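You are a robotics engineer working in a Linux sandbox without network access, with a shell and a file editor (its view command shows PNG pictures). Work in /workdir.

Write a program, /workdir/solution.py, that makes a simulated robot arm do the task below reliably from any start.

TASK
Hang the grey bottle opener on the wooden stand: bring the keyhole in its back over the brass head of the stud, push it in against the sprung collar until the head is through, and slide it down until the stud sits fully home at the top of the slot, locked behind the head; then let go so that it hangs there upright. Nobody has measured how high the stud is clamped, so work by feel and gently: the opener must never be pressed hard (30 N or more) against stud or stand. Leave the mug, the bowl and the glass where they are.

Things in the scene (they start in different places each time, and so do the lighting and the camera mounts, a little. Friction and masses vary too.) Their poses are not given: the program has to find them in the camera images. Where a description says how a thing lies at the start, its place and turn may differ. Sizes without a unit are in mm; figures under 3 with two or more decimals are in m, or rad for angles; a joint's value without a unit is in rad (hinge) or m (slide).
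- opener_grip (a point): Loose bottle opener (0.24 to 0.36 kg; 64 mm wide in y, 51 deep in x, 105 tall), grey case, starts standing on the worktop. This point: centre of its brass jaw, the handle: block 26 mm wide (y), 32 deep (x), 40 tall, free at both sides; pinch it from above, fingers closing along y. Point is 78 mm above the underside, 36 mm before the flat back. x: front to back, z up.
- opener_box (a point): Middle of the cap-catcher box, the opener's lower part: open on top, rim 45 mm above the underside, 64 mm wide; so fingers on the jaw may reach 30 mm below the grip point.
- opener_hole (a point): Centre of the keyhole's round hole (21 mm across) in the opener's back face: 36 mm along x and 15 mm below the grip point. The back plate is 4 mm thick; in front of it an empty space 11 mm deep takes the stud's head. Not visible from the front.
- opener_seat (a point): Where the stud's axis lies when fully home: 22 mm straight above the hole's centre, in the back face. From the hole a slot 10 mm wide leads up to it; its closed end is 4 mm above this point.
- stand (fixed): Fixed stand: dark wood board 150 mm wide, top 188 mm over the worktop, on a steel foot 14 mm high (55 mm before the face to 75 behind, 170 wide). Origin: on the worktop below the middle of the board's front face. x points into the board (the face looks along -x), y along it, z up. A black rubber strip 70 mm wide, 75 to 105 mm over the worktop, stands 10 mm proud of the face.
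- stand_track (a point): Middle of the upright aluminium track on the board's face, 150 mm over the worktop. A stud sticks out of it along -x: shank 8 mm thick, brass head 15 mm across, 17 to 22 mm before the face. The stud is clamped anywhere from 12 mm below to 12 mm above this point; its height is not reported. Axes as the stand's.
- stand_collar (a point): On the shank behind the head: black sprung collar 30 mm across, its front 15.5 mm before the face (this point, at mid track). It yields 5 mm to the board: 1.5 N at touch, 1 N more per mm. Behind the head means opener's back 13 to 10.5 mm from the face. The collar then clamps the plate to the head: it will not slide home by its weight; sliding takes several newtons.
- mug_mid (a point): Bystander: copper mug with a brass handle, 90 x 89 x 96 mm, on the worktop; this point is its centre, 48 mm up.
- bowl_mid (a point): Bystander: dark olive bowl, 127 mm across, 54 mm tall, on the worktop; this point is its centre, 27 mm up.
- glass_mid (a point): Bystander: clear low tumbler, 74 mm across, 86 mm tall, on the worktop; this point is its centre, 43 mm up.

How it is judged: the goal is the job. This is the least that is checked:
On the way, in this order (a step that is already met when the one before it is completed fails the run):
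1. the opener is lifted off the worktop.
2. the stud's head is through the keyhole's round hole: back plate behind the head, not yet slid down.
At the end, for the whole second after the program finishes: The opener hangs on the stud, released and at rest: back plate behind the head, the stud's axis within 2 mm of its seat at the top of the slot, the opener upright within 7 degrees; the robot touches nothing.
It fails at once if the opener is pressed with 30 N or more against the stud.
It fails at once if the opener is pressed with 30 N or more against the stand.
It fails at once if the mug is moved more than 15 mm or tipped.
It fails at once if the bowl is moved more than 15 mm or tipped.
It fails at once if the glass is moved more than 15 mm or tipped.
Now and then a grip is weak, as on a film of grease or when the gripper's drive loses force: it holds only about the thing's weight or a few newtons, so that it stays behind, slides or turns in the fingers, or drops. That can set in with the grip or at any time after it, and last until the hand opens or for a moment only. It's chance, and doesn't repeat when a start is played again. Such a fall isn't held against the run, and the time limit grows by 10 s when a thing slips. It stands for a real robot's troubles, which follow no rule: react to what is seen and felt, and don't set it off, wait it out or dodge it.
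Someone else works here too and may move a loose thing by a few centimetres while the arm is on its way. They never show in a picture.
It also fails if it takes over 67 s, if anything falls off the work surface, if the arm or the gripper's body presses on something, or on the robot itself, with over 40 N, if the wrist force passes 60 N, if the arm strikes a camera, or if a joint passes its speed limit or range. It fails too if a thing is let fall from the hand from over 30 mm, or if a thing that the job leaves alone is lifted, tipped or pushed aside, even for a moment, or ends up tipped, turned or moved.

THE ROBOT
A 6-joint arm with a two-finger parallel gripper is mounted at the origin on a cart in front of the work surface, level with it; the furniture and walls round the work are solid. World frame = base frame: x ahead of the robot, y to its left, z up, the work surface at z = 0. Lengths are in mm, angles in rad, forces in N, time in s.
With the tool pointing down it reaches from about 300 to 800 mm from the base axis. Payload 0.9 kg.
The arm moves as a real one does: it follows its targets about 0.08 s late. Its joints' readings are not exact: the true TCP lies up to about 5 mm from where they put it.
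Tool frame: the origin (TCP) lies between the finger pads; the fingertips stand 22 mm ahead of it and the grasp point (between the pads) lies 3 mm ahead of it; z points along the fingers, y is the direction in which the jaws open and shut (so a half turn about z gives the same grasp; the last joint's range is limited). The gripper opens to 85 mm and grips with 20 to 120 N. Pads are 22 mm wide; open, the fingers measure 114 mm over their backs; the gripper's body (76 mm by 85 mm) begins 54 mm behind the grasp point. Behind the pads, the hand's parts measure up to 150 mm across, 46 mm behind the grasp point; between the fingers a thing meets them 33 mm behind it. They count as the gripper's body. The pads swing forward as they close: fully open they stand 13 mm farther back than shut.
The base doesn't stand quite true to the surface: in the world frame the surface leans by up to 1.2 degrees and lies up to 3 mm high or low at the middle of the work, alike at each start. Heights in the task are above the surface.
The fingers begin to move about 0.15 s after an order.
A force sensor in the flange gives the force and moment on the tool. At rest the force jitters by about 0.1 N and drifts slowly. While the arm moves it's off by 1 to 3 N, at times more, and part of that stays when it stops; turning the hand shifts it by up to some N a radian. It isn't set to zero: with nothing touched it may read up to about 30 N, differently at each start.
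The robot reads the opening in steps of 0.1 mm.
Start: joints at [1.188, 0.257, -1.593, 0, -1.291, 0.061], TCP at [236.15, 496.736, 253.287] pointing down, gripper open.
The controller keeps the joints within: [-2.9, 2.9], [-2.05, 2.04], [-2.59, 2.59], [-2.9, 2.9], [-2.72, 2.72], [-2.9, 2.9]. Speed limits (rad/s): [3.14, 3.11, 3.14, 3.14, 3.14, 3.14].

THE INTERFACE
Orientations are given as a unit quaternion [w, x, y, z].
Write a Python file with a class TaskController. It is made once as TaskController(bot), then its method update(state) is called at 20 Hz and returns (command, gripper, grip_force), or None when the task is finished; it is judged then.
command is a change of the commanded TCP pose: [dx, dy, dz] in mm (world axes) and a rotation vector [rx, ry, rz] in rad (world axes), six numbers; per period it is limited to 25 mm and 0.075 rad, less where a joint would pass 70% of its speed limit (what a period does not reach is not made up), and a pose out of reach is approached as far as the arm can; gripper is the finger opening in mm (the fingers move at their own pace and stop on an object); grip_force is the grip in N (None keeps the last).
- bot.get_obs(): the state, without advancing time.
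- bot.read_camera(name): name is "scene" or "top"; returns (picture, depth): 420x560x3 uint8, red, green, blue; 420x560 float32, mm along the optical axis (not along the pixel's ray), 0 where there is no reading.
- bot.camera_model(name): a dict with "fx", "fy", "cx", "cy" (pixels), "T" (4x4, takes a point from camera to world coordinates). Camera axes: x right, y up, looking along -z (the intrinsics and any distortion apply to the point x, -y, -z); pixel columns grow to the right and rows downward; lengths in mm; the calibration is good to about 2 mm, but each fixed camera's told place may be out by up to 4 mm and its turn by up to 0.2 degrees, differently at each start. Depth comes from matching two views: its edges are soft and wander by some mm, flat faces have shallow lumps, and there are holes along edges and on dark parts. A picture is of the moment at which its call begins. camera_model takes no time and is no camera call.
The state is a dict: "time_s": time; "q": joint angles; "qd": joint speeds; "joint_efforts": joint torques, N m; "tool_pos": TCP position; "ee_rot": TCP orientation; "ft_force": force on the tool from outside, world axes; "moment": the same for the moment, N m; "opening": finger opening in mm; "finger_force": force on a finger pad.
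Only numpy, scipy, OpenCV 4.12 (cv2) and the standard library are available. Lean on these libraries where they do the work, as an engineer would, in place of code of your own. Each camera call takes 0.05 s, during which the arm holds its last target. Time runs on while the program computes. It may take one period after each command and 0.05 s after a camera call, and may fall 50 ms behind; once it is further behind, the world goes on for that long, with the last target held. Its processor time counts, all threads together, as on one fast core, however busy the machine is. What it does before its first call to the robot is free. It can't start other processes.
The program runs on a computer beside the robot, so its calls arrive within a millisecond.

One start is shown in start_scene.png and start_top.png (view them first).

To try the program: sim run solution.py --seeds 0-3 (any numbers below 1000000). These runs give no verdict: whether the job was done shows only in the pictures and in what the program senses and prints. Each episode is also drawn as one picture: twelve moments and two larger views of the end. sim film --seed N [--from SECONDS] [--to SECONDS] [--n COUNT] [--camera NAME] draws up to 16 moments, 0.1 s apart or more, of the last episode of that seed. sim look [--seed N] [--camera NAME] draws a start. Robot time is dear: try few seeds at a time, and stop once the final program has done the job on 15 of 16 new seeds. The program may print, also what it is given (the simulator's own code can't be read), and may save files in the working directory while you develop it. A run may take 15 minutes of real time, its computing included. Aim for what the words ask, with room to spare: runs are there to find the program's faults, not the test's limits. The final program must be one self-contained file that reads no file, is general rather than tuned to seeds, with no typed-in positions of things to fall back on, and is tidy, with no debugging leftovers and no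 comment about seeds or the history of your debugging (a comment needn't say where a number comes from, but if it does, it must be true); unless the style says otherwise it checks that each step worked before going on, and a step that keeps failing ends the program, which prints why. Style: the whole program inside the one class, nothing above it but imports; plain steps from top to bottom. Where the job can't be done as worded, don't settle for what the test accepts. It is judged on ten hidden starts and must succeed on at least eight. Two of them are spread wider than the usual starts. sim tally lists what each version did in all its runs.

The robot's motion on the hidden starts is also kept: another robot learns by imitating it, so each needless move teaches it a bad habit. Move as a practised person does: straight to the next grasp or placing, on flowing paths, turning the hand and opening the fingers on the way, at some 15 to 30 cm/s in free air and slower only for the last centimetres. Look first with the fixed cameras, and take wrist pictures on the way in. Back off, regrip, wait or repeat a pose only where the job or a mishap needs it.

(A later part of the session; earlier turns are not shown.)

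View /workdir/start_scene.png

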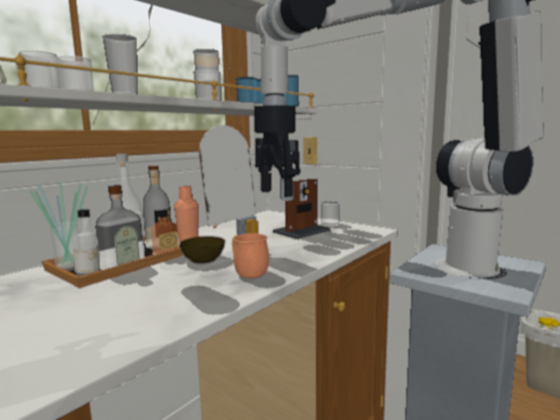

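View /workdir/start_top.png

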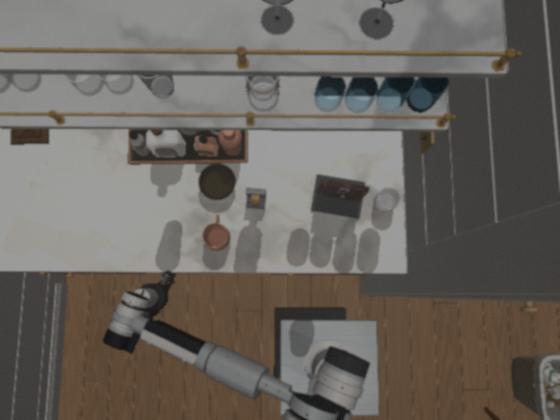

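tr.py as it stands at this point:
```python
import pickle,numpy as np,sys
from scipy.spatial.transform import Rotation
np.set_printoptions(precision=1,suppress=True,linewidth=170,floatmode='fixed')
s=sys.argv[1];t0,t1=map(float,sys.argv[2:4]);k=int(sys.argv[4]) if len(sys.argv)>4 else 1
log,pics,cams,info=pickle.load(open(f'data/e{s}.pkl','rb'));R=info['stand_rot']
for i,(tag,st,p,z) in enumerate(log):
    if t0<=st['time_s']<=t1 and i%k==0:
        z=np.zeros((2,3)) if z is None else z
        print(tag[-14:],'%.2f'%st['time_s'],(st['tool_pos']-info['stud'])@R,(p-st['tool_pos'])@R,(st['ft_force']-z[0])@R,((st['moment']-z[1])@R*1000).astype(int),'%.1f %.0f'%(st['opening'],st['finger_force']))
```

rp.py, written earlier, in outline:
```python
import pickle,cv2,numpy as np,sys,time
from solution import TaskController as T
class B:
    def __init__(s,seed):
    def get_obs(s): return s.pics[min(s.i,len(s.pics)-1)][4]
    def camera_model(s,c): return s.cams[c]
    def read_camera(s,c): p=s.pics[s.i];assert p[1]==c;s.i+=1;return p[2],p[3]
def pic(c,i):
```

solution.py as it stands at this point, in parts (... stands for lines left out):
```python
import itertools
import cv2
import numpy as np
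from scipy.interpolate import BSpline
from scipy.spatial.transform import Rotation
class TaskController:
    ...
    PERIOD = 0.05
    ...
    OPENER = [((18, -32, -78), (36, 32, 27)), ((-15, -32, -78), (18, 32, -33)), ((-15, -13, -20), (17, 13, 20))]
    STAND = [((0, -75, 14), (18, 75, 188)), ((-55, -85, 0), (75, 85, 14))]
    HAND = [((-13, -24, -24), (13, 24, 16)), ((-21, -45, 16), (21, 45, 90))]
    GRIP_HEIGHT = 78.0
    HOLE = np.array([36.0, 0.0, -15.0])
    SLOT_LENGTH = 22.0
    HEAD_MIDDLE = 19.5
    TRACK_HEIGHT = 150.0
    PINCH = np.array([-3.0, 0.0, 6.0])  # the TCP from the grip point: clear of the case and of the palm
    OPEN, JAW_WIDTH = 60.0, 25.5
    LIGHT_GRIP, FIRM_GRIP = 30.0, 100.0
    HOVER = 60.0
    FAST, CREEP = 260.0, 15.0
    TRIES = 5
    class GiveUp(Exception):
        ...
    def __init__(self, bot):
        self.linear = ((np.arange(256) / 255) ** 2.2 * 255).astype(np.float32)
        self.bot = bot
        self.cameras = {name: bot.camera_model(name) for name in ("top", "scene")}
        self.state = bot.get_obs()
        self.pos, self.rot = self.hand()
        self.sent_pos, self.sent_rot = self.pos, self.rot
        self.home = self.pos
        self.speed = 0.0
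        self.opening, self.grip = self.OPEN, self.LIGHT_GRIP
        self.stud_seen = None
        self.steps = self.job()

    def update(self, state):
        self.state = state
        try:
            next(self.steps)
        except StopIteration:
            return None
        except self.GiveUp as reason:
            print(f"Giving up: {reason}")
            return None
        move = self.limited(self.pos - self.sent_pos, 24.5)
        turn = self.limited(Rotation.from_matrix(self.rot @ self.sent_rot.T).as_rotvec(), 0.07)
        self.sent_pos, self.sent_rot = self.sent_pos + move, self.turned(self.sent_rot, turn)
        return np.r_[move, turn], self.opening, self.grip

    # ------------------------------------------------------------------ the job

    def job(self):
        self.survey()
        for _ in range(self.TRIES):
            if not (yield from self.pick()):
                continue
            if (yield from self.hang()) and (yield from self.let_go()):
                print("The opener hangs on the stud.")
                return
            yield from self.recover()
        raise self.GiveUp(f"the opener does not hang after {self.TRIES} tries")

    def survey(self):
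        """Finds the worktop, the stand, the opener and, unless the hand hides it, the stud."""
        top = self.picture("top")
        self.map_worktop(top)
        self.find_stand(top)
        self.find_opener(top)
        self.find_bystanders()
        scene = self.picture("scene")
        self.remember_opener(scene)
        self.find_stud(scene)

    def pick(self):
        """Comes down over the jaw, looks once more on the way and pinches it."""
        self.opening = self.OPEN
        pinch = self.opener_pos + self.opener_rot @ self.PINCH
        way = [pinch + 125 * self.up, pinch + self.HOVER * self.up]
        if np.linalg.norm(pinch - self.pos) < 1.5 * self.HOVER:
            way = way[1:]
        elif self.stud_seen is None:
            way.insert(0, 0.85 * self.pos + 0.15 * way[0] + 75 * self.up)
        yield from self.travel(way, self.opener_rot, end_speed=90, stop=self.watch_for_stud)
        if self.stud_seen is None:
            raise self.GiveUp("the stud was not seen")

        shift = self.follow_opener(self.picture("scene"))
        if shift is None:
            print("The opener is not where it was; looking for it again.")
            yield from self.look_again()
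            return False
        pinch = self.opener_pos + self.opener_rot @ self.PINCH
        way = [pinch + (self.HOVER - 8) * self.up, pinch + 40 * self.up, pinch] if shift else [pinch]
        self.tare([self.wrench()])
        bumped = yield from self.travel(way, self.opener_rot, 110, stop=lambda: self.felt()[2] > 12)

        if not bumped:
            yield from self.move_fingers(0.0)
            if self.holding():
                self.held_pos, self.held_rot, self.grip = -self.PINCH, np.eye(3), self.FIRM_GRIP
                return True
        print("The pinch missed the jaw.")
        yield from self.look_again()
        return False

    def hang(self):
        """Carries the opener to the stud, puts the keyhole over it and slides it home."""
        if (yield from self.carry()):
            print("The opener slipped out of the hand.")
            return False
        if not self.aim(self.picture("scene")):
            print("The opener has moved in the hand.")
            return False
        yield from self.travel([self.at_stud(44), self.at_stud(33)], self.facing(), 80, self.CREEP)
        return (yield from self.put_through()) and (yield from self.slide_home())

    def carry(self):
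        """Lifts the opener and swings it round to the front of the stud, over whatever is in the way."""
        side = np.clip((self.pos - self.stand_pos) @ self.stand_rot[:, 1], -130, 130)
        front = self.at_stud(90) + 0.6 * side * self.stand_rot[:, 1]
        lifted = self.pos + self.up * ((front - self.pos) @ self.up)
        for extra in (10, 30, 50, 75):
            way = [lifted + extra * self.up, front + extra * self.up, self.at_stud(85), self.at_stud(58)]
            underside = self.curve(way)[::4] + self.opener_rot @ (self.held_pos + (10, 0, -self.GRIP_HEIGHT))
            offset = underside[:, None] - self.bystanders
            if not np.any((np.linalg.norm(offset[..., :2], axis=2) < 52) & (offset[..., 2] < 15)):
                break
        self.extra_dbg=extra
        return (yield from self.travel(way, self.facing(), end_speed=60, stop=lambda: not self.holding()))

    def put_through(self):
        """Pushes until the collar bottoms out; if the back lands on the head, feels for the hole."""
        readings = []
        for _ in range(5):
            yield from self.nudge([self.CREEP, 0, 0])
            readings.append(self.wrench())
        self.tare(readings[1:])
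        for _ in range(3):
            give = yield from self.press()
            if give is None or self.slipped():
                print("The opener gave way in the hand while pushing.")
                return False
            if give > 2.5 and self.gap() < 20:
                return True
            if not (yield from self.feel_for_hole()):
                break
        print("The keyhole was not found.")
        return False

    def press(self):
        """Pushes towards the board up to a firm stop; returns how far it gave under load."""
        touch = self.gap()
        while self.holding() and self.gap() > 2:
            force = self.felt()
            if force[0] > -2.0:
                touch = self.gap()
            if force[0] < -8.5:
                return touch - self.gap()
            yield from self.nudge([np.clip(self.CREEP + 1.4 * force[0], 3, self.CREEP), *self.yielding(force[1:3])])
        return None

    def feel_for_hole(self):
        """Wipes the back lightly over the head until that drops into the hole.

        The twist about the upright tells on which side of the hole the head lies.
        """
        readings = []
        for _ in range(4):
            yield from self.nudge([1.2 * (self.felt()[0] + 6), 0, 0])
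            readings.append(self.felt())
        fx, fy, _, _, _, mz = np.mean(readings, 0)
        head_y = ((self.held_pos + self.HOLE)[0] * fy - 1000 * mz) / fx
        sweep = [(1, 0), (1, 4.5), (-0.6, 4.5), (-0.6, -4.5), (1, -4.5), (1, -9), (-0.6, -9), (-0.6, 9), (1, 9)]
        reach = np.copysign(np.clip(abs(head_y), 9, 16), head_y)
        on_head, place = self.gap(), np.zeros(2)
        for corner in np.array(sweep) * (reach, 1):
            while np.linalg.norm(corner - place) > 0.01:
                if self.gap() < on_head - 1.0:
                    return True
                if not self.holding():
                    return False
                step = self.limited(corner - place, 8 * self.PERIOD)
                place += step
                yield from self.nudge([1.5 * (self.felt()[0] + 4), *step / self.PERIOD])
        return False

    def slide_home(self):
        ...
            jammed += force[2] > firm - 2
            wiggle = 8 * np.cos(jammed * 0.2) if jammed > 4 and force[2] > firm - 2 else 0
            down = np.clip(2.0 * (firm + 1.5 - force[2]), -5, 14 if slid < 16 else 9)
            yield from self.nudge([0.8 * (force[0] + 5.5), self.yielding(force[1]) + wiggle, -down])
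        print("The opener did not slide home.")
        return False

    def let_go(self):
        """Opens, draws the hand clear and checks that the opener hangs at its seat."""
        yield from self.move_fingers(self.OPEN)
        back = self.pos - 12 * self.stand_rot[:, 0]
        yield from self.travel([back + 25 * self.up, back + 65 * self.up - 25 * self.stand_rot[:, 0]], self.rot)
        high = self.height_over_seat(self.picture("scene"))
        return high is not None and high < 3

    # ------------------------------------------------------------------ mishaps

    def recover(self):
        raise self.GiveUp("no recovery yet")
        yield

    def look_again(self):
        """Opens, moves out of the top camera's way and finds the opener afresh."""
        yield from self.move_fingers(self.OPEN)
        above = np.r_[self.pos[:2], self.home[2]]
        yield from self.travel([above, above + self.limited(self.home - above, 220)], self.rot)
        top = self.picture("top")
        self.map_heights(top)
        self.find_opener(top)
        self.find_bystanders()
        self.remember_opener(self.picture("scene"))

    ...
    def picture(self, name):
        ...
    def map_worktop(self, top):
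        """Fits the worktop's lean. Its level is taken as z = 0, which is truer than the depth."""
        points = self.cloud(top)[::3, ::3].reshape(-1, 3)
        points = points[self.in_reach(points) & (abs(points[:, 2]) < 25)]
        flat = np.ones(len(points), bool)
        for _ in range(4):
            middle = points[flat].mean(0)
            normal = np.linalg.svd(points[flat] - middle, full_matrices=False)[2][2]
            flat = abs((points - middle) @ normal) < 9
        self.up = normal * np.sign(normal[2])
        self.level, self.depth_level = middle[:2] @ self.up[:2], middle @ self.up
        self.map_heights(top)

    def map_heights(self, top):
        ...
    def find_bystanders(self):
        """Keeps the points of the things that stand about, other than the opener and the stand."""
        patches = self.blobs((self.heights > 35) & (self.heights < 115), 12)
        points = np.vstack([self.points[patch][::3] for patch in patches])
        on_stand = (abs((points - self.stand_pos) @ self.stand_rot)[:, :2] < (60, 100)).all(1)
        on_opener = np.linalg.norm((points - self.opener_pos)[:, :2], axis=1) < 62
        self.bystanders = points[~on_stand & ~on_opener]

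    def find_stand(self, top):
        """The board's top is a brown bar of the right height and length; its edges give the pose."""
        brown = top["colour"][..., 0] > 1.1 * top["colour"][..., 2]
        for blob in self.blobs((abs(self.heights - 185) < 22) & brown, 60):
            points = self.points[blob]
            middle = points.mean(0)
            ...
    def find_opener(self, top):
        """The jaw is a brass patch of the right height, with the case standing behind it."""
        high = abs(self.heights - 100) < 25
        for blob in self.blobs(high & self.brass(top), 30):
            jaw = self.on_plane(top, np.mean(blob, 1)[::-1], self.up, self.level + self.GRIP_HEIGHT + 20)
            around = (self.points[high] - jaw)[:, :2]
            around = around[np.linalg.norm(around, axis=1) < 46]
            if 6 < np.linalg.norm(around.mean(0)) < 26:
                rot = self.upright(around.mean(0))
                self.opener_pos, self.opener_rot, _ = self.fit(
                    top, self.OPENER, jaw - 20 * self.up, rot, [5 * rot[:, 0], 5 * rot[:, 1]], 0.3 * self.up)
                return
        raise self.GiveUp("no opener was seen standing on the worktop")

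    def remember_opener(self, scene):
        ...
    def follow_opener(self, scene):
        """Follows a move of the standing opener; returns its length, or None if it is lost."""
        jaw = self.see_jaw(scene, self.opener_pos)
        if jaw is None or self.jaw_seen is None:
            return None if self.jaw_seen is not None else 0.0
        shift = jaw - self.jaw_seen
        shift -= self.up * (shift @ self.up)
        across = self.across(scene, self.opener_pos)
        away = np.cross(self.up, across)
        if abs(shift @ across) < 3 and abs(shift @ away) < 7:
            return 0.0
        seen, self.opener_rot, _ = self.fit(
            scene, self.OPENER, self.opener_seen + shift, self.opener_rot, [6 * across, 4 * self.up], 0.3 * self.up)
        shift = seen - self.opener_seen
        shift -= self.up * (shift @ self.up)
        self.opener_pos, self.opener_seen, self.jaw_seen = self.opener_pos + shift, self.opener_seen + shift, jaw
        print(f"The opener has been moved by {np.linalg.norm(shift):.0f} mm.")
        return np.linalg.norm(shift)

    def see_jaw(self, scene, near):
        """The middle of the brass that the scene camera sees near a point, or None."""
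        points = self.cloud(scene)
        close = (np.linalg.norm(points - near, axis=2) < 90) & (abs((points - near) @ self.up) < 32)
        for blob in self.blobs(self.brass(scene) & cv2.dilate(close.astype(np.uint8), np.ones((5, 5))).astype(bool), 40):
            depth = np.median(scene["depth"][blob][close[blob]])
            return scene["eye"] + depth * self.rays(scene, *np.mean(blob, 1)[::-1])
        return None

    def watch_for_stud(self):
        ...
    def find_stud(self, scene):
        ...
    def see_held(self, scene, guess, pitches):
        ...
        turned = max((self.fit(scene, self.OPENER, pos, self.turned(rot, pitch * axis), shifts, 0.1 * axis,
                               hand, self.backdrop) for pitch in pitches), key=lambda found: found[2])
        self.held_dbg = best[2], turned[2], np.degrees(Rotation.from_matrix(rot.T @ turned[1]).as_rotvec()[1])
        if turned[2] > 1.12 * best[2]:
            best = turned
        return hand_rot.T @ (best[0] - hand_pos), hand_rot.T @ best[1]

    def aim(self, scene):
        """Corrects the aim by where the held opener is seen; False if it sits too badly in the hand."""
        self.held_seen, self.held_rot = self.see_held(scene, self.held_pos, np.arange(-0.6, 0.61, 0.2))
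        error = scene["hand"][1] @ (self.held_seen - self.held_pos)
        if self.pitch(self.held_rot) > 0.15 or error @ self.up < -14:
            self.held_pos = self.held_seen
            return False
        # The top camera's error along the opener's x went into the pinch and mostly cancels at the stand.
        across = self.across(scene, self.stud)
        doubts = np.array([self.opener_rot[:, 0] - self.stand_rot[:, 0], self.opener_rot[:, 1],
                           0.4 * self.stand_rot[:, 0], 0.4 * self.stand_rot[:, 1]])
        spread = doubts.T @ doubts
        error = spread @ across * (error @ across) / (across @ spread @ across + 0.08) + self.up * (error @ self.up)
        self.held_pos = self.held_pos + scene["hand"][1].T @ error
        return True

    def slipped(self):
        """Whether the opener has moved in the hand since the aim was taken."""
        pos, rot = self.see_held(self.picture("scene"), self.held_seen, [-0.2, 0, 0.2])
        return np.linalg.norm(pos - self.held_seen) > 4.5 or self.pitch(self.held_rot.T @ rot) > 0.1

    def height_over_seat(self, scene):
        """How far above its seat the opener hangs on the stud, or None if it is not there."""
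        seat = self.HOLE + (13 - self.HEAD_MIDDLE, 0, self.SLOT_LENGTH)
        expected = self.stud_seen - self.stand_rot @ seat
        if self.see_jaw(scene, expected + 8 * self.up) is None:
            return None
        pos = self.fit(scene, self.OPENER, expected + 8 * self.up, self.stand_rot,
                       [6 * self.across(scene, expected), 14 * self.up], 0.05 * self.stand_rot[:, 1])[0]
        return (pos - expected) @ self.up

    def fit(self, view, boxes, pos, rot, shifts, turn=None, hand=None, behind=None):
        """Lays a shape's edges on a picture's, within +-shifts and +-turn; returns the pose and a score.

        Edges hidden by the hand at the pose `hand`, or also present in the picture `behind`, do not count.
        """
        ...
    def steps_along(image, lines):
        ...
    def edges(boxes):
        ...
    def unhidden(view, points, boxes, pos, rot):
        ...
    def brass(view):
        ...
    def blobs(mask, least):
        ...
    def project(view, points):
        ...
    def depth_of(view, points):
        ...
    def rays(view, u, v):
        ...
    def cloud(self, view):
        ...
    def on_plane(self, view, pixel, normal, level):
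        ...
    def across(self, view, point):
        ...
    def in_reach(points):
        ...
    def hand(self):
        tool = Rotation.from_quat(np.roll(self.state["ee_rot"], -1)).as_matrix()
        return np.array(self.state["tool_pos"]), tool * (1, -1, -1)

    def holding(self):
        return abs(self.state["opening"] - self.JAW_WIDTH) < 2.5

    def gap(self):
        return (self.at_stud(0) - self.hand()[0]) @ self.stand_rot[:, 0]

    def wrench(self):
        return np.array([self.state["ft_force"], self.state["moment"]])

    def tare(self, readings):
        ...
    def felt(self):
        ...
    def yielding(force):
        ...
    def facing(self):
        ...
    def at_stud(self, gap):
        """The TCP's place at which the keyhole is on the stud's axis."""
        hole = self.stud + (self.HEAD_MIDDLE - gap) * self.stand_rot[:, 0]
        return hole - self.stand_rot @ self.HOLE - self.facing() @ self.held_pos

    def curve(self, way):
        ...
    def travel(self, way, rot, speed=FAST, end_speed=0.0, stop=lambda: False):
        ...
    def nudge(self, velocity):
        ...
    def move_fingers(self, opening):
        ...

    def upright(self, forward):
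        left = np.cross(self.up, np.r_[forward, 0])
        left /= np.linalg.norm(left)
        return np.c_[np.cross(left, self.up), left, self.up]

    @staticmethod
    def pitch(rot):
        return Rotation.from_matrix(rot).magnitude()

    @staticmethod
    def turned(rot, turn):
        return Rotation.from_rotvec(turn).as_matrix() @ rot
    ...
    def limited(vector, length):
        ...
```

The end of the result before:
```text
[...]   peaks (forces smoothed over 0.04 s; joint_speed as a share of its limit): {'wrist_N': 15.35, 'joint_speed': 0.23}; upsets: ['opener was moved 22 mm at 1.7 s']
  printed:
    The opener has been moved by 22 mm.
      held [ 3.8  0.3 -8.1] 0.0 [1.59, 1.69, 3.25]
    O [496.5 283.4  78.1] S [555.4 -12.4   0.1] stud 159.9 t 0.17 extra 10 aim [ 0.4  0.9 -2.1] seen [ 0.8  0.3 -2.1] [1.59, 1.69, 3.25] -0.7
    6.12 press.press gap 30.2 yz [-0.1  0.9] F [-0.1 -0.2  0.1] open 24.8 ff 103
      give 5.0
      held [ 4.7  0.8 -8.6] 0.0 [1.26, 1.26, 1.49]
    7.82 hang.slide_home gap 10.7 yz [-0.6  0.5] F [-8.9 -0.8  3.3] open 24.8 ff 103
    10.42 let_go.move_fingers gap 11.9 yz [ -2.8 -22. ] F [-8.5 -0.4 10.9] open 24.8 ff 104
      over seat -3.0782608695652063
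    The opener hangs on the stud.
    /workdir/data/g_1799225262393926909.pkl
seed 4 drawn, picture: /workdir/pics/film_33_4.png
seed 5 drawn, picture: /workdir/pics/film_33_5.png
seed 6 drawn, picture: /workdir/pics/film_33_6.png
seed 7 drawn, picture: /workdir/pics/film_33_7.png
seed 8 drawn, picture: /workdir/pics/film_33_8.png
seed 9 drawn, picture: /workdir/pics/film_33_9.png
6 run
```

```bash
cd /workdir; python3 tr.py 8 2.6 5 1; python3 rp.py 4 5 6 7 9;python3 tr.py 9 7.5 11 2
```

View /workdir/a.png

```text
pick.travel 2.61 [-91.6 270.7 -19.3] [  0.4   1.0 -11.1] [-0.3  0.2  0.5] [51 13 13] 60.0 0
pick.travel 2.66 [-90.9 272.1 -22.9] [ -0.3  -0.4 -13.0] [-0.7  0.4  0.6] [11 46 10] 60.0 0
pick.travel 2.71 [-89.7 273.2 -26.6] [ -1.5  -1.5 -14.8] [-0.2  0.7  1.1] [41 11 18] 60.0 0
pick.travel 2.76 [-89.4 273.5 -31.5] [ -1.8  -1.8 -15.4] [-1.0  0.7  1.0] [43 10 16] 60.0 0
pick.travel 2.81 [-89.8 273.2 -37.3] [ -1.5  -1.5 -15.2] [0.1 0.2 0.4] [30 18 23] 60.0 0
pick.travel 2.86 [-90.2 272.8 -43.2] [ -1.0  -1.1 -14.1] [-0.2 -0.1  1.0] [ 5 18 17] 60.0 0
pick.travel 2.91 [-90.5 272.6 -49.0] [ -0.7  -0.9 -11.9] [-1.1  0.3  0.3] [15 22  0] 60.0 0
pick.travel 2.96 [-90.8 272.4 -54.4] [-0.4 -0.6 -9.1] [-0.2  0.6 -0.2] [ 35  14 -14] 60.0 0
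pick.travel 3.01 [-91.1 272.1 -58.9] [-0.2 -0.4 -5.9] [-0.6  0.1  0.3] [39 14  3] 60.0 0
pick.travel 3.06 [-91.3 272.0 -62.2] [ 0.1 -0.2 -3.0] [-1.2  0.3  0.7] [44 37  6] 60.0 0
k.move_fingers 3.11 [-91.4 271.9 -64.1] [ 0.1 -0.2 -1.0] [-0.4  0.1  0.5] [32 31  2] 60.0 0
k.move_fingers 3.16 [-91.4 271.9 -64.9] [ 0.1 -0.2 -0.3] [-0.4  1.1  0.5] [22 14  3] 60.0 0
k.move_fingers 3.21 [-91.2 272.0 -64.9] [-0.0 -0.3 -0.2] [-0.3  1.1  1.3] [39 21 -4] 60.0 0
k.move_fingers 3.26 [-91.2 272.0 -64.9] [-0.1 -0.3 -0.2] [-0.3  0.7  1.1] [36 24 12] 60.0 0
k.move_fingers 3.31 [-91.1 272.0 -64.9] [-0.1 -0.3 -0.2] [-0.3  0.8  0.8] [39 11  0] 54.2 0
k.move_fingers 3.36 [-91.2 272.0 -64.9] [-0.1 -0.3 -0.2] [-0.1  0.7  0.9] [15 28  0] 46.9 0
k.move_fingers 3.41 [-91.1 272.0 -64.9] [-0.1 -0.3 -0.2] [-0.1  0.8  0.9] [24 18  1] 39.3 0
k.move_fingers 3.46 [-91.1 272.0 -64.9] [-0.1 -0.3 -0.2] [-0.4  0.7  0.7] [39 25  8] 31.8 0
k.move_fingers 3.51 [-91.0 272.1 -64.8] [-0.3 -0.4 -0.3] [2.1 3.0 3.4] [ 273 -235   59] 25.8 32
k.move_fingers 3.56 [-91.0 272.1 -64.8] [-0.3 -0.4 -0.3] [-0.6  1.2  7.8] [ 28 110 -18] 25.8 32
carry.travel 3.61 [-91.0 272.1 -64.8] [-0.3 -0.4  1.7] [-0.5  1.2  7.3] [13 86 12] 25.8 32
carry.travel 3.66 [-90.8 272.2 -64.8] [-0.5 -0.5  4.0] [0.6 6.0 5.5] [ 550 -153  -34] 24.8 98
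carry.travel 3.71 [-90.9 272.0 -64.8] [-0.4 -0.5  8.8] [ 0.8  0.5 -2.1] [-9 21 12] 24.8 98
carry.travel 3.76 [-91.6 271.4 -63.9] [ 0.3 -0.4 14.4] [ 0.0  0.9 -2.2] [ 48 -15   2] 25.7 30
carry.travel 3.81 [-92.8 270.3 -61.2] [ 1.4 -0.3 19.9] [-0.0  0.5 -2.4] [64 -6 12] 25.7 21
carry.travel 3.86 [-93.9 269.3 -56.1] [ 2.3 -1.2 24.6] [ 0.6 -0.3 -2.6] [ 38  14 -11] 25.7 18
carry.travel 3.91 [-94.2 269.0 -48.3] [ 2.3 -4.3 28.0] [ 0.8  0.5 -1.6] [47  4  5] 25.7 14
carry.travel 3.96 [-94.2 268.4 -38.6] [ 1.8 -9.1 30.1] [-0.2  2.2 -1.1] [175  18  -1] 25.7 10
carry.travel 4.01 [-94.3 266.3 -27.7] [  1.2 -14.2  29.6] [-1.2  2.0 -0.3] [117  23  29] 25.1 12
 4.06 [-94.6 262.3 -16.1] [  1.5 -10.2  18.0] [-1.4  1.4 -0.2] [36 46 13] 17.5 0
[ 0.6 -0.3 -0.9]
4 [ 2.9 -0.2 -6.2]
4 [ 3.3  0.7 -6.3]
[-0.7  1.2 -0.8]
5 [ 6.3  2.9 -6.7]
5 [ 5.9  2.7 -6.7]
[-0.3  0.5 -0.3]
6 [ 3.5  0.3 -5. ]
6 [ 3.9  0.6 -5.7]
[-2.   1.7 -0.9]
7 [ 6.7  3.6 -8.2]
7 [ 4.9  1.9 -7.4]
[-19.9 -10.2  -1.9]
The opener has been moved by 22 mm.
9 [ 3.8  0.3 -8.1]
9 [ 4.7  0.8 -8.6]
press.press 7.57 [-31.5  -1.5  23.6] [ 1.2 -0.3 -0.2] [-5.6 -0.2  1.7] [-37 979 -64] 24.8 103
press.press 7.67 [-31.0  -1.5  23.6] [ 1.3 -0.3 -0.1] [-6.3 -0.6  1.8] [ -87 1065  -73] 24.8 103
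press.press 7.77 [-30.6  -1.5  23.6] [ 1.4 -0.3  0.0] [-7.3 -0.5  2.5] [ -94 1256 -105] 24.8 103
ang.slide_home 7.97 [-30.5  -1.5  23.6] [ 1.1 -0.3 -1.4] [-9.3 -0.8  3.6] [-110 1533  -99] 24.8 103
ang.slide_home 8.07 [-30.6  -1.5  23.3] [ 0.9 -0.3 -2.5] [-8.1 -1.0  3.0] [-141 1381  -84] 24.8 103
ang.slide_home 8.17 [-30.5  -1.5  22.8] [ 0.5 -0.3 -3.4] [-10.7  -0.8   4.0] [-135 1703 -113] 24.8 103
ang.slide_home 8.27 [-30.5  -1.5  22.0] [ 0.0 -0.3 -4.0] [-11.4  -1.1   4.2] [-157 1908 -118] 24.8 103
ang.slide_home 8.37 [-30.7  -1.5  20.6] [-0.3 -0.4 -4.0] [-10.5  -1.0   3.6] [-145 1711 -113] 24.8 103
ang.slide_home 8.47 [-30.8  -1.5  19.3] [-0.5 -0.4 -4.1] [-9.3 -1.0  3.3] [-162 1559 -109] 24.8 103
ang.slide_home 8.57 [-30.9  -1.5  18.0] [-0.7 -0.4 -4.2] [-8.9 -0.6  3.0] [-135 1441 -102] 24.8 103
ang.slide_home 8.67 [-30.9  -1.5  17.0] [-1.0 -0.5 -4.3] [-10.7  -3.6   9.1] [-743 1604 -222] 24.8 104
ang.slide_home 8.77 [-30.9  -1.6  16.5] [-1.5 -0.7 -4.3] [-11.6  -5.6  11.4] [-1124  1699  -302] 24.8 104
ang.slide_home 8.87 [-30.9  -1.9  16.0] [-1.9 -1.1 -4.2] [-10.7  -7.1  11.1] [-1382  1557  -347] 24.8 104
ang.slide_home 8.97 [-30.9  -2.1  15.6] [-2.2 -1.1 -4.3] [-10.0  -7.8  10.7] [-1508  1437  -372] 24.8 104
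ang.slide_home 9.07 [-31.0  -2.4  15.1] [-2.5 -1.4 -4.5] [-8.9 -8.0  9.1] [-1504  1232  -354] 24.8 104
ang.slide_home 9.17 [-31.1  -2.8  14.5] [-2.5 -1.5 -5.2] [-6.9 -6.2  6.9] [-1205  1018  -282] 24.8 104
ang.slide_home 9.27 [-31.2  -3.2  13.2] [-2.5 -1.6 -5.2] [-6.2 -5.7  4.0] [-1020   912  -242] 24.8 104
ang.slide_home 9.37 [-31.6  -3.4  11.4] [-2.1 -1.6 -4.9] [-5.8 -3.1  2.9] [-593  931 -161] 24.8 103
ang.slide_home 9.47 [-31.8  -3.5   9.8] [-2.0 -1.7 -4.6] [-5.8 -3.0  2.8] [-440  948 -140] 24.8 103
ang.slide_home 9.57 [-31.9  -3.5   8.3] [-1.9 -1.8 -4.6] [-6.0 -2.5  3.1] [-329  935  -80] 24.8 103
ang.slide_home 9.67 [-31.9  -3.6   6.9] [-1.9 -1.9 -4.0] [-6.0 -1.7  2.6] [-208  938  -77] 24.8 103
ang.slide_home 9.77 [-32.0  -3.6   5.8] [-1.9 -1.9 -3.8] [-6.3 -1.4  3.0] [-243  934 -102] 24.8 103
ang.slide_home 9.87 [-32.0  -3.6   4.9] [-1.9 -2.0 -3.9] [-5.8 -1.8  3.1] [-200  920  -76] 24.8 103
ang.slide_home 9.97 [-32.1  -3.6   4.0] [-1.9 -2.0 -3.9] [-5.9 -0.8  2.2] [-198  917  -79] 24.8 103
ang.slide_home 10.07 [-32.1  -3.6   3.1] [-1.9 -2.0 -3.8] [-6.2 -1.1  2.3] [-182  919  -77] 24.8 103
ang.slide_home 10.17 [-32.2  -3.6   2.1] [-1.9 -2.0 -3.8] [-6.4 -1.0  3.0] [-153  914  -74] 24.8 103
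ang.slide_home 10.27 [-32.1  -3.7   1.4] [-2.0 -2.0 -3.9] [-7.0 -0.6  6.3] [-92 955 -39] 24.8 103
ang.slide_home 10.37 [-31.8  -3.7   1.2] [-2.5 -2.1 -4.2] [-7.8 -0.0  9.0] [ 23 990 -30] 24.8 104
o.move_fingers 10.47 [-31.8  -3.7   1.0] [-2.6 -2.1 -4.0] [-9.0 -0.0 11.7] [ -23 1035  -83] 24.8 104
o.move_fingers 10.57 [-31.8  -3.7   1.0] [-2.6 -2.1 -4.0] [-9.2 -0.1 12.1] [ -17 1070  -52] 24.8 104
o.move_fingers 10.67 [-30.1  -3.9   0.7] [-4.3 -1.9 -3.7] [ 0.3 -0.3  3.6] [ -2 -72  10] 38.1 0
let_go.travel 10.77 [-31.3  -4.2  -0.3] [-3.6 -1.6 -1.5] [ 0.1 -0.5  4.3] [  8 -15   0] 53.0 0
let_go.travel 10.87 [-32.7  -4.8  -1.3] [-5.7 -1.0  6.5] [ 0.7 -0.4  4.1] [  0 -59 -14] 60.0 0
let_go.travel 10.97 [-36.7  -5.1   1.0] [-8.6 -0.7 17.2] [ 0.5 -0.4  3.0] [ -2 -69 -17] 60.0 0
```

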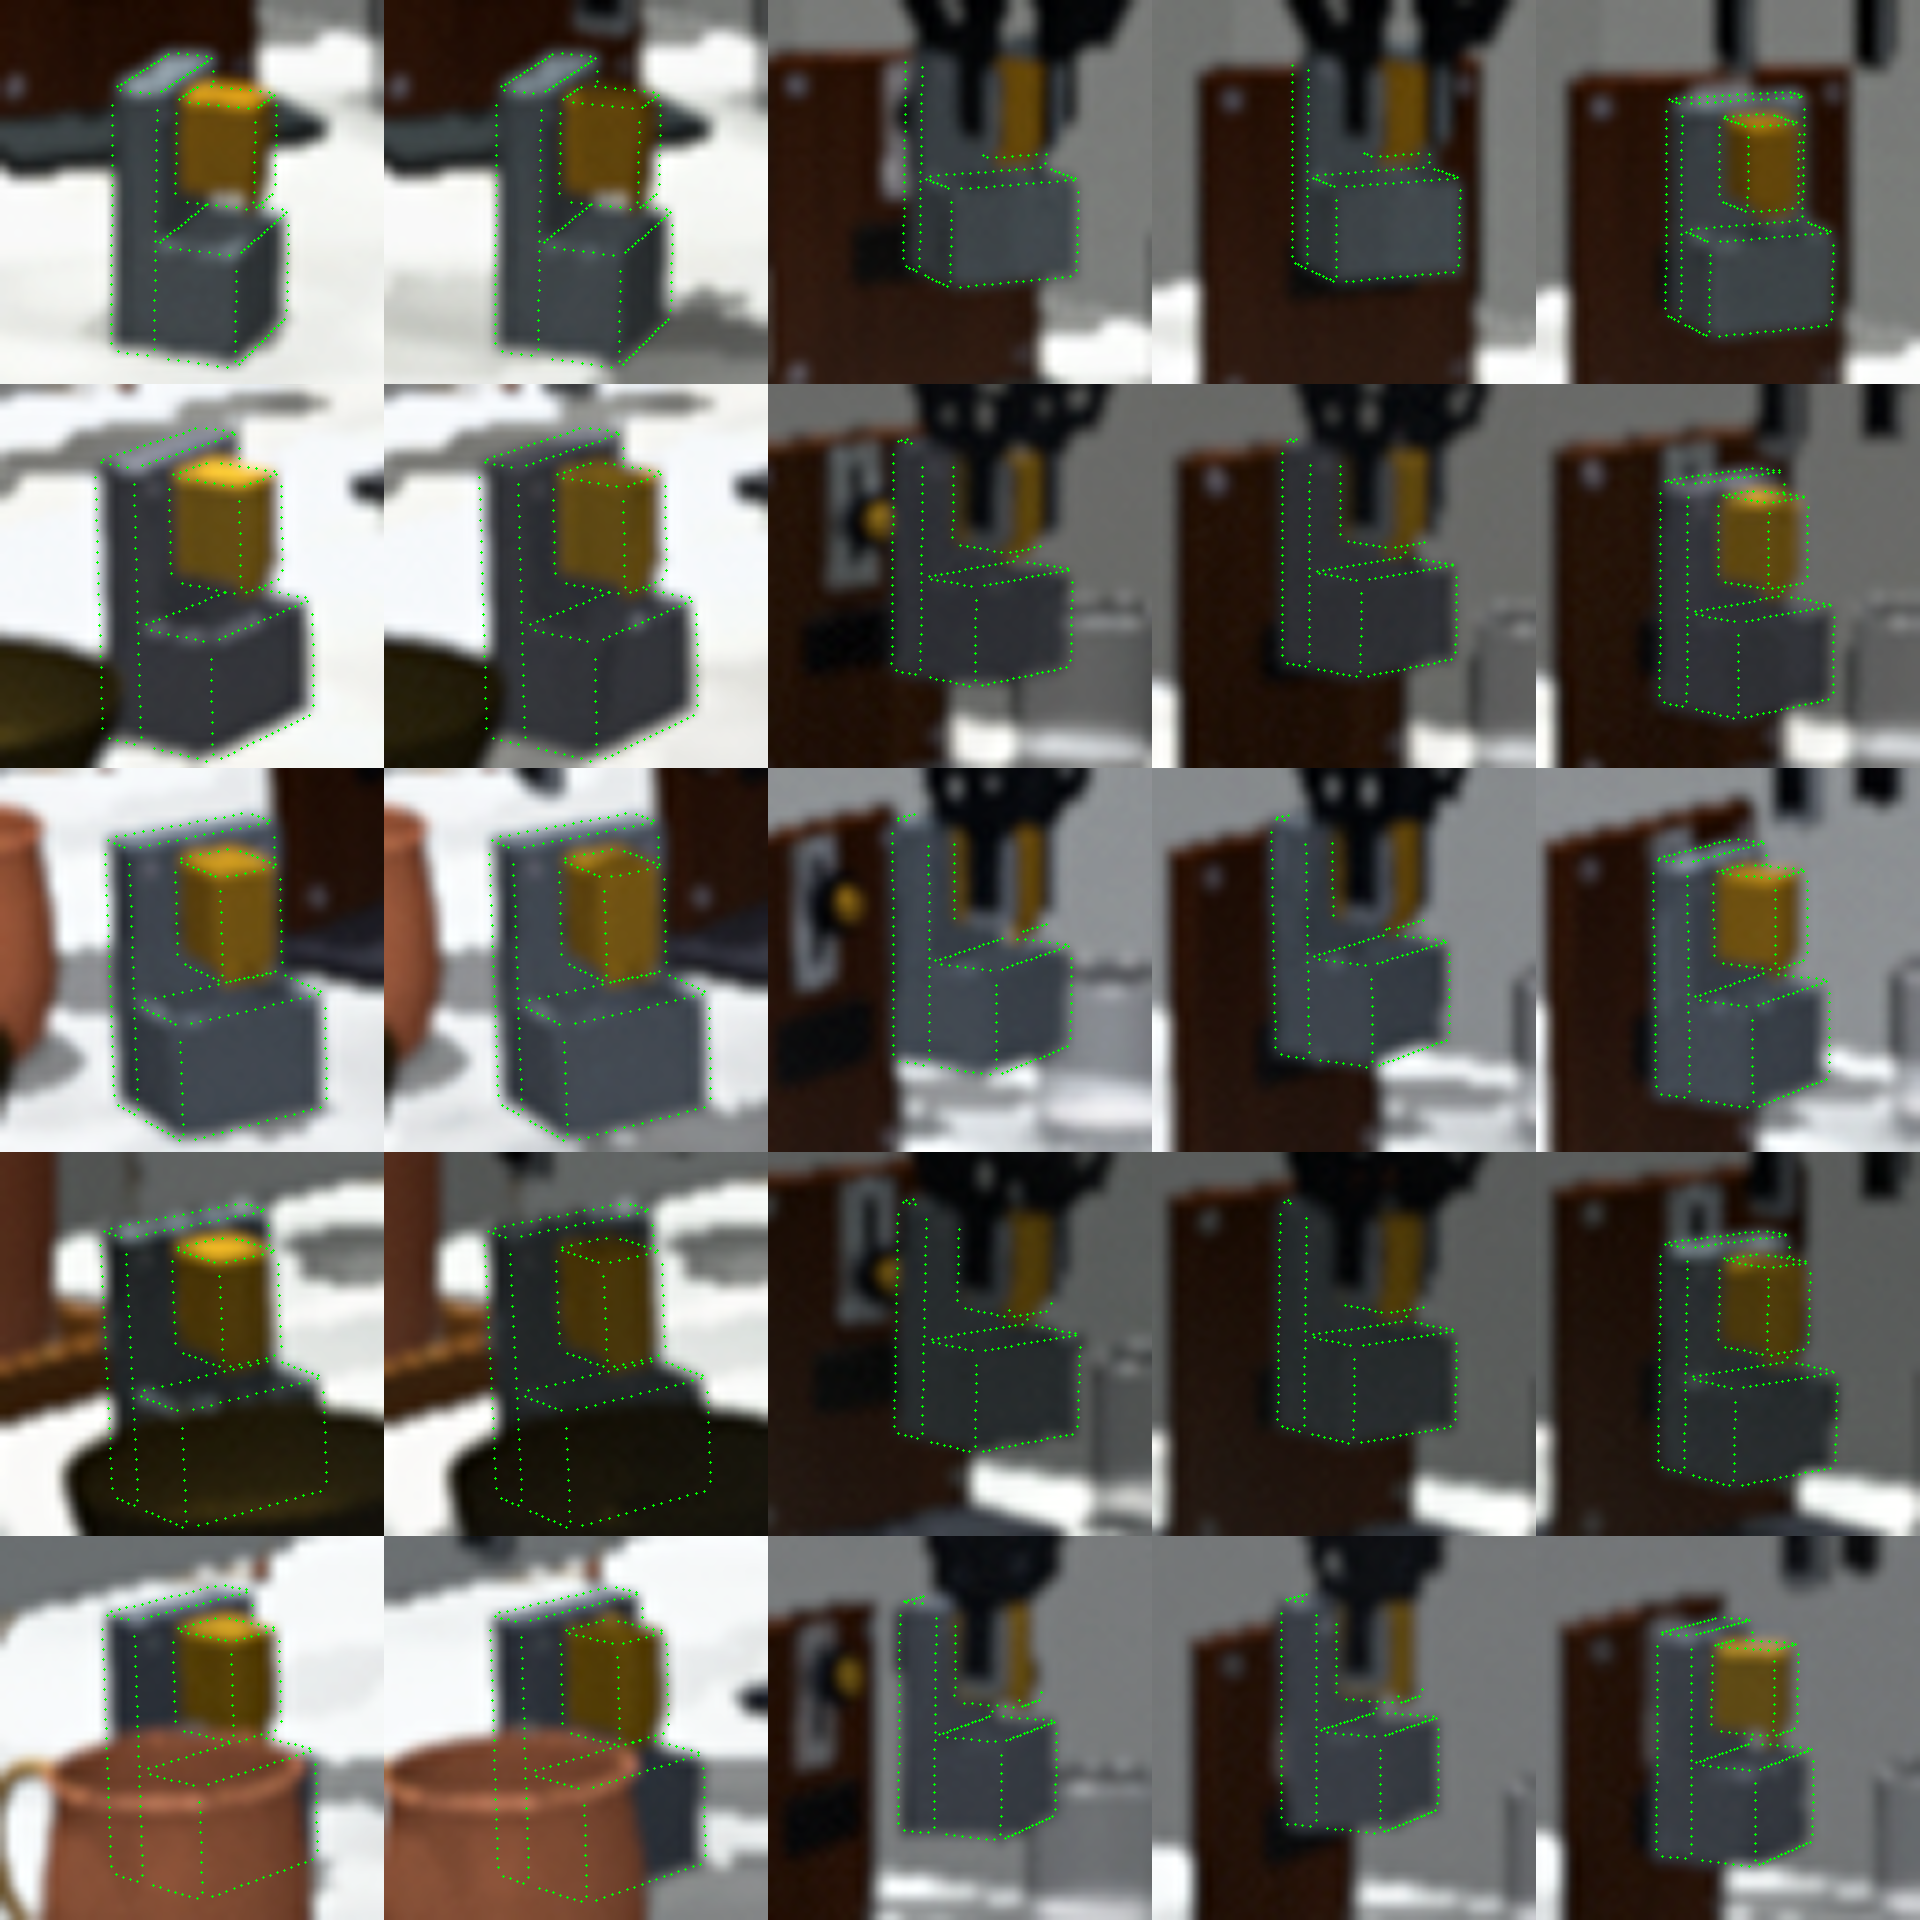

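```bash
cd /workdir; python3 - <<'E'
exec(open('ed.py').read())
R("        self.stud_seen = None\n","        self.stud_seen = None\n        self.weak_periods = 0\n        self.over_seat = None\n")
R("""        self.state = state
        try:""","""        self.state = state
        weak = self.grip == self.FIRM_GRIP and state["finger_force"] < 0.5 * self.FIRM_GRIP
        self.weak_periods = self.weak_periods + 1 if weak else 0
        try:""")
F("job",'''
    def job(self):
        self.survey()
        for _ in range(self.TRIES):
            if self.over_seat is None:
                home = ((yield from self.pick()) and (yield from self.carry()) and (yield from self.aim())
                        and (yield from self.put_through()) and (yield from self.slide_home(self.SLOT_LENGTH)))
            else:
                home = (yield from self.pinch_on_stud()) and (yield from self.slide_home(self.over_seat))
            if not home:
                yield from self.free_the_hand()
            yield from self.let_go()
            # A stop felt at the right depth is surer than the picture.
            if self.over_seat is not None and self.over_seat < (5.0 if home and self.slid_cleanly else 1.0):
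                print("The opener hangs on the stud.")
                return
        raise self.GiveUp(f"the opener does not hang after {self.TRIES} tries")
''')
F("pick",'''
    def pick(self):
        """Comes down over the jaw, looks once more on the way and pinches it."""
        if self.opener_lost:
            yield from self.look_again()
        pinch = self.opener_pos + self.opener_rot @ self.PINCH
        way = [pinch + 125 * self.up, pinch + self.HOVER * self.up]
        if np.linalg.norm(pinch - self.pos) < 2 * self.HOVER:
            yield from self.travel(way[1:], self.opener_rot)
        else:
            if self.stud_seen is None:
                way.insert(0, 0.85 * self.pos + 0.15 * way[0] + 75 * self.up)
            yield from self.travel(way, self.opener_rot, end_speed=90, stop=self.watch_for_stud)
        if self.stud_seen is None:
            raise self.GiveUp("the stud was not seen")

        shift = self.follow_opener(self.picture("scene"))
        if shift is not None:
            pinch = self.opener_pos + self.opener_rot @ self.PINCH
            way = [pinch + (self.HOVER - 8) * self.up, pinch + 40 * self.up, pinch] if shift else [pinch]
            if (yield from self.pinch(way, self.opener_rot, 110)):
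                return True
        print("The opener is not where it was seen.")
        self.opener_lost = True
        return False

    def pinch(self, way, rot, speed):
        """Goes down round the jaw and closes lightly, so that the opener settles square, then firmly."""
        self.tare([self.wrench()])
        if (yield from self.travel(way, rot, speed, stop=lambda: np.linalg.norm(self.felt()[:3]) > 10)):
            self.pos = self.hand()[0] + 8 * self.up
            return False
        yield from self.move_fingers(0.0)
        self.held_pos, self.held_rot = -self.PINCH, np.eye(3)
        if self.holding():
            self.grip = self.FIRM_GRIP
        return self.holding()
''')
F("hang","")
R("        return (yield from self.travel(way, self.facing(), end_speed=60, stop=lambda: not self.holding()))",
"""        if (yield from self.travel(way, self.facing(), end_speed=60, stop=self.slipping)):
            print("The grip failed on the way.")
            return False
        return True

    def aim(self):
        \"\"\"Corrects the aim by where the held opener is seen, and closes in on the stud.\"\"\"
        scene = self.picture("scene")
        seen, self.held_rot = self.see_held(scene)
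        error = scene["hand"][1] @ (seen - self.held_pos)
        if self.angle(self.held_rot) > 0.15 or error @ self.up < -14:
            print("The opener has moved in the hand.")
            return False
        # The picture shows one level direction only. The top camera's error along the opener's x
        # went into the pinch and mostly cancels at the stand, so most of what shows is sideways.
        across = self.across(scene, self.stud)
        doubts = np.array([self.opener_rot[:, 0] - self.stand_rot[:, 0], self.opener_rot[:, 1],
                           0.4 * self.stand_rot[:, 0], 0.4 * self.stand_rot[:, 1]])
        spread = doubts.T @ doubts
        error = spread @ across * (error @ across) / (across @ spread @ across + 0.08) + self.up * (error @ self.up)
        self.held_pos = self.held_pos + scene["hand"][1].T @ error
        way = [self.at_stud(44), self.at_stud(33)]
        return not (yield from self.travel(way, self.facing(), 80, self.CREEP, stop=self.slipping))""")
i=s.index("    def aim(self, scene)");j=s.index("    def height_over_seat");s=s[:i]+s[j:]
R("""            if give is None or self.slipped():
                print("The opener gave way in the hand while pushing.")
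                return False
""","""            if give is None:
                print("The grip failed while pushing.")
                return False
""")
R("""        while self.holding() and self.gap() > 2:
""","""        while self.holding() and self.gap() > -2 and not (self.slipping() and self.gap() > 22):
""")
R("                if not self.holding():\n                    return False\n                step","                if self.slipping():\n                    return False\n                step")
F("slide_home",'''
    def slide_home(self, length):
        """Slides down along the collar, giving way sideways, until the slot's end meets the stud."""
        start, slid, jammed, slipped = self.hand()[0], 0.0, 0, False
        while self.holding() and jammed < 60 and slid < length + 20:
            force = self.felt()
            slid = (start - self.hand()[0]) @ self.up
            slipped |= self.slipping()
            if force[2] > 10 and slid > length - 5:
                self.slid_cleanly = abs(slid - length) < 4.5 and not slipped
                return True
            stuck = force[2] > 10 and abs(force[1]) < 3
            jammed += force[2] > 10
            wiggle = 8 * np.cos(jammed * 0.2) if stuck and jammed > 4 else 0
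            down = np.clip(2.0 * (13.5 - force[2]), -5, 15 if slid < length - 7 else 9)
            yield from self.nudge([0.8 * (force[0] + 5.5), self.yielding(force[1]) + wiggle, -down])
        print("The opener did not slide home.")
        return False
''')
F("let_go",'''
    def let_go(self):
        """Opens, draws the hand clear and, at the stand, looks how the opener hangs."""
        at_stand = self.by_stud(25)
        yield from self.move_fingers(self.OPEN)
        self.over_seat = None
        if at_stand:
            back = self.pos - 12 * self.stand_rot[:, 0]
            yield from self.travel([back + 25 * self.up, back + 70 * self.up - 25 * self.stand_rot[:, 0]], self.rot)
            self.over_seat = self.height_over_seat(self.picture("scene"))
            self.opener_lost = self.over_seat is None
        elif self.height(self.pos) < self.GRIP_HEIGHT + self.HOVER:
            rise = self.GRIP_HEIGHT + self.PINCH[2] + self.HOVER - self.height(self.pos)
            yield from self.travel([self.pos + rise * self.rot[:, 2]], self.rot)
''')
F("recover",'''
    def free_the_hand(self):
        """After a mishap, leaves the opener where it can be let go: on the stud or on the worktop."""
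        if self.holding() and self.by_stud(25) and not (yield from self.withdraw()):
            yield from self.press()
            yield from self.slide_home(0.0)
        elif self.holding() and not self.opener_lost:
            yield from self.set_down()
        elif self.height(self.pos) > self.GRIP_HEIGHT + self.HOVER:
            self.opener_lost = True

    def withdraw(self):
        """Draws the opener back off the stud; False if it is caught behind the head."""
        while self.gap() < 28 and self.holding():
            force = self.felt()
            if force[0] > 7:
                return False
            yield from self.nudge([-self.CREEP, *self.yielding(force[1:3])])
        self.over_seat = None if self.holding() else self.height_over_seat(self.picture("scene"))
        return True

    def set_down(self):
        """Stands the opener on the nearest free spot, however it now sits in the fingers."""
        spot = self.free_spots[np.linalg.norm((self.free_spots - self.pos)[:, :2], axis=1).argmin()]
        if np.linalg.norm((self.opener_pos - self.pos)[:2]) < 30:
            spot = self.opener_pos
        spot = spot - self.up * self.height(spot)
        height, safe = self.height(self.pos), self.GRIP_HEIGHT + 50
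        if height > safe:
            way = [spot + height * self.up, spot + safe * self.up]
            yield from self.travel(way, self.rot, stop=lambda: not self.holding())
        for _ in range(3):
            yield
        if not self.holding():
            self.opener_lost = height > safe
            return

        self.held_pos, self.held_rot = self.see_held(self.picture("scene"), drops=(-8, -30))
        standing = self.upright(self.rot[:2, 0])
        rot = standing @ self.held_rot.T
        above = spot + (self.GRIP_HEIGHT + 10) * self.up - rot @ self.held_pos
        self.tare([self.wrench()])
        if self.height(above) < self.height(self.pos) + 5:
            yield from self.travel([above], rot, 70, self.CREEP, stop=lambda: self.felt()[2] > 6)
        for _ in range(40):
            if self.felt()[2] > 6 or not self.holding():
                break
            yield from self.nudge([0, 0, -self.CREEP])
        shift = self.pos + self.rot @ self.held_pos - self.opener_pos
        self.shift_opener(shift - self.up * (shift @ self.up), standing)

    def pinch_on_stud(self):
        """Takes the hanging opener by the jaw again and eases it against the collar."""
        self.held_rot = np.eye(3)
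        pinch = self.at_stud(13) + self.up * (self.over_seat - self.SLOT_LENGTH)
        pinch += self.up * (self.PINCH + self.held_pos)[2] - self.stand_rot[:, 0] * 3
        held_pos = self.held_pos * (1, 1, 0) + (3, 0, -self.PINCH[2])
        if not (yield from self.pinch([pinch + 30 * self.up - 8 * self.stand_rot[:, 0], pinch], self.stand_rot, 80)):
            return False
        self.held_pos = held_pos
        return True
''')
R("""        yield from self.move_fingers(self.OPEN)
        above = np.r_""","""        above = np.r_""")
R('"""Opens, moves out','"""Moves out')
R("""        self.map_heights(top)
        self.find_opener(top)
        self.find_bystanders()
""","""        self.map_heights(top)
        self.find_opener(top)
        self.find_bystanders()
""")
R("""        self.bystanders = points[~on_stand & ~on_opener]
""","""        self.bystanders = points[~on_stand & ~on_opener]

        bare = (abs(self.heights) < 20) | (np.linalg.norm((self.points - self.opener_pos)[..., :2], axis=2) < 62)
        room = cv2.distanceTransform(cv2.medianBlur(bare.astype(np.uint8), 5), cv2.DIST_L2, 3)
        spots = self.points[(room > 20) & (self.heights > -20)]
        local = (spots - self.stand_pos) @ self.stand_rot
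        self.free_spots = spots[(local[:, 0] < -110) | (abs(local[:, 1]) > 160)]
""")
R('"""Keeps the points of the things that stand about, other than the opener and the stand."""','"""Keeps the points of the other things that stand about, and the spots with room for the opener."""')
R("""                    top, self.OPENER, jaw - 20 * self.up, rot, [5 * rot[:, 0], 5 * rot[:, 1]], 0.3 * self.up)
""","""                    top, self.OPENER, jaw - 20 * self.up, rot, [5 * rot[:, 0], 5 * rot[:, 1]], 0.3 * self.up)
                self.opener_lost = False
""")
R("""        seen, self.opener_rot, _ = self.fit(""","""        seen, rot, _ = self.fit(""")
R("""        self.opener_pos, self.opener_seen, self.jaw_seen = self.opener_pos + shift, self.opener_seen + shift, jaw
""","""        self.shift_opener(shift, rot)
""")
R("""    def see_jaw(""","""    def shift_opener(self, shift, rot):
        self.opener_pos, self.opener_seen, self.opener_rot = self.opener_pos + shift, self.opener_seen + shift, rot
        if self.jaw_seen is not None:
            self.jaw_seen = self.jaw_seen + shift

    def see_jaw(""")
F("see_held",'''
    def see_held(self, scene, drops=(-6,)):
        """The pose of the held opener in the hand's frame, allowing for its having slid or turned."""
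        hand_pos, hand_rot = hand = scene["hand"][0] + self.scene_offset, scene["hand"][1]
        shifts, axis = [14 * self.across(scene, hand_pos), 16 * self.up], hand_rot[:, 1]

        def best_fit(pitches, turn):
            guesses = [(self.turned(hand_rot, pitch * axis), drop) for pitch in pitches for drop in drops]
            return max((self.fit(scene, self.OPENER, hand_pos + rot @ (-self.PINCH[0], 0, drop), rot, shifts, turn,
                                 hand, self.backdrop) for rot, drop in guesses), key=lambda found: found[2])

        square, turned = best_fit([0.0], None), best_fit([-0.2, 0.0, 0.2, 0.4, 0.6], 0.1 * axis)
        self.held_dbg = square[2], turned[2], np.degrees(Rotation.from_matrix(hand_rot.T @ turned[1]).as_rotvec()[1])
        pos, rot, _ = turned if turned[2] > 1.12 * square[2] else square
        return hand_rot.T @ (pos - hand_pos), hand_rot.T @ rot
''')
F("height_over_seat",'''
    def height_over_seat(self, scene):
        """How far above its seat the opener hangs on the stud, or None if it is not there."""
        expected = self.stud_seen - self.stand_rot @ (self.HOLE + (13 - self.HEAD_MIDDLE, 0, self.SLOT_LENGTH))
        if self.see_jaw(scene, expected + 8 * self.up) is None:
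            return None
        pos = self.fit(scene, self.OPENER, expected + 8 * self.up, self.turned(self.stand_rot, -0.035 * self.stand_rot[:, 1]),
                       [6 * self.across(scene, expected), 14 * self.up], behind=self.backdrop)[0]
        return (pos - expected) @ self.up
''')
R("    def pitch(rot)","    def angle(rot)")
R("""    def gap(self):""","""    def slipping(self):
        return not self.holding() or self.weak_periods >= 2

    def by_stud(self, gap):
        \"\"\"Whether the hand is in front of the stud, at most at this gap.\"\"\"
        forward, side, rise = (self.hand()[0] - self.stud) @ self.stand_rot
        return -gap - 35 < forward < 0 and abs(side) < 30 and abs(rise) < 45

    def height(self, point):
        return point @ self.up - self.level

    def gap(self):""")
R("        hole = self.stud + (self.HEAD_MIDDLE - gap) * self.stand_rot[:, 0]\n","        hole = self.stud + self.stand_rot @ (self.HEAD_MIDDLE - gap, 0, -1.2)\n")
R('''"""The TCP's place at which the keyhole is on the stud's axis."""''','''"""The TCP's place with the keyhole before the stud: a little low, as the slot gives room above."""''')
s=s.replace("\n\n\n    def","\n\n    def")
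W()
E
cat > t3.py <<'E'
from rp import *
import itertools
for s in (0,2,3,4,5,6,7,9):
    c=T(B(s));c.survey();i=2
    while c.stud_seen is None: c.find_stud(pic(c,i));i+=1
    v=pic(c,len(c.bot.pics)-1);o=[c.height_over_seat(v)]
    e=c.stud_seen-c.stand_rot@(c.HOLE+(-6.5,0,22));sh=[6*c.across(v,e),14*c.up]
    for g in (2.2,1):
      v2=dict(v,light=((v['light']/255)**(g/2.2)*255).astype('f4'));bd=((c.backdrop/255)**(g/2.2)*255).astype('f4')
      for p in(0,-.035):
        R=c.turned(c.stand_rot,p*c.stand_rot[:,1])
        for hand in(None,(e+6*c.up,c.stand_rot)):
            o.append((c.fit(v2,c.OPENER,e+8*c.up,R,sh,None,hand,bd)[0]-e)@c.up)
    hs=[]
    for k in(1,i,-1):
        v=pic(c,k%len(c.bot.pics));p=c.project(v,(c.opener_seen if k!=-1 else e)+[-5,5,0]).round().astype(int);hs.append(cv2.cvtColor(v['colour'],cv2.COLOR_RGB2HSV)[p[1],p[0]])
    print(s,np.array(o),*hs)
E
python3 t3.py
```

```text
0 [ 1.   1.4  0.3  1.   0.   1.4 -0.2  0.9  0. ] [ 21 138 133] [ 21 126 115] [ 21 143 112]
2 [ 0.3  0.9 -0.9  0.3 -0.7  1.  -0.6  0.6 -0.7] [ 21 192 185] [ 21 186 114] [ 21 189 177]
3 [ 0.6  1.1 -1.5  0.6 -0.5  0.8 -1.6  0.5 -1.4] [ 21 175  96] [ 21 175  92] [ 21 175  93]
4 [-0.   2.7 -0.7 -0.  -0.5  3.  -0.5  0.2 -0.4] [ 20 142 124] [ 20 144 117] [ 20 159 114]
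5 [-0.4 -0.2 -1.3 -0.4 -1.1 -0.1 -1.6 -0.4 -1.9] [ 21 193  99] [ 21 186  96] [ 21 189  96]
6 [-2.7 -2.2 -1.3 -2.7 -1.5 -2.  -1.3 -2.7 -1.5] [ 21 144 129] [ 21 146 129] [ 20 147 125]
7 [ 0.7  1.3 -3.7  0.7 -4.1  1.2 -1.3  0.7 -1.3] [ 21 139  99] [ 21 145  93] [ 22 155  92]
9 [-3.  -2.3  0.  -3.  -3.   1.   0.2  0.8  0.2] [ 22 185  99] [18 62 70] [ 21 185  95]
```

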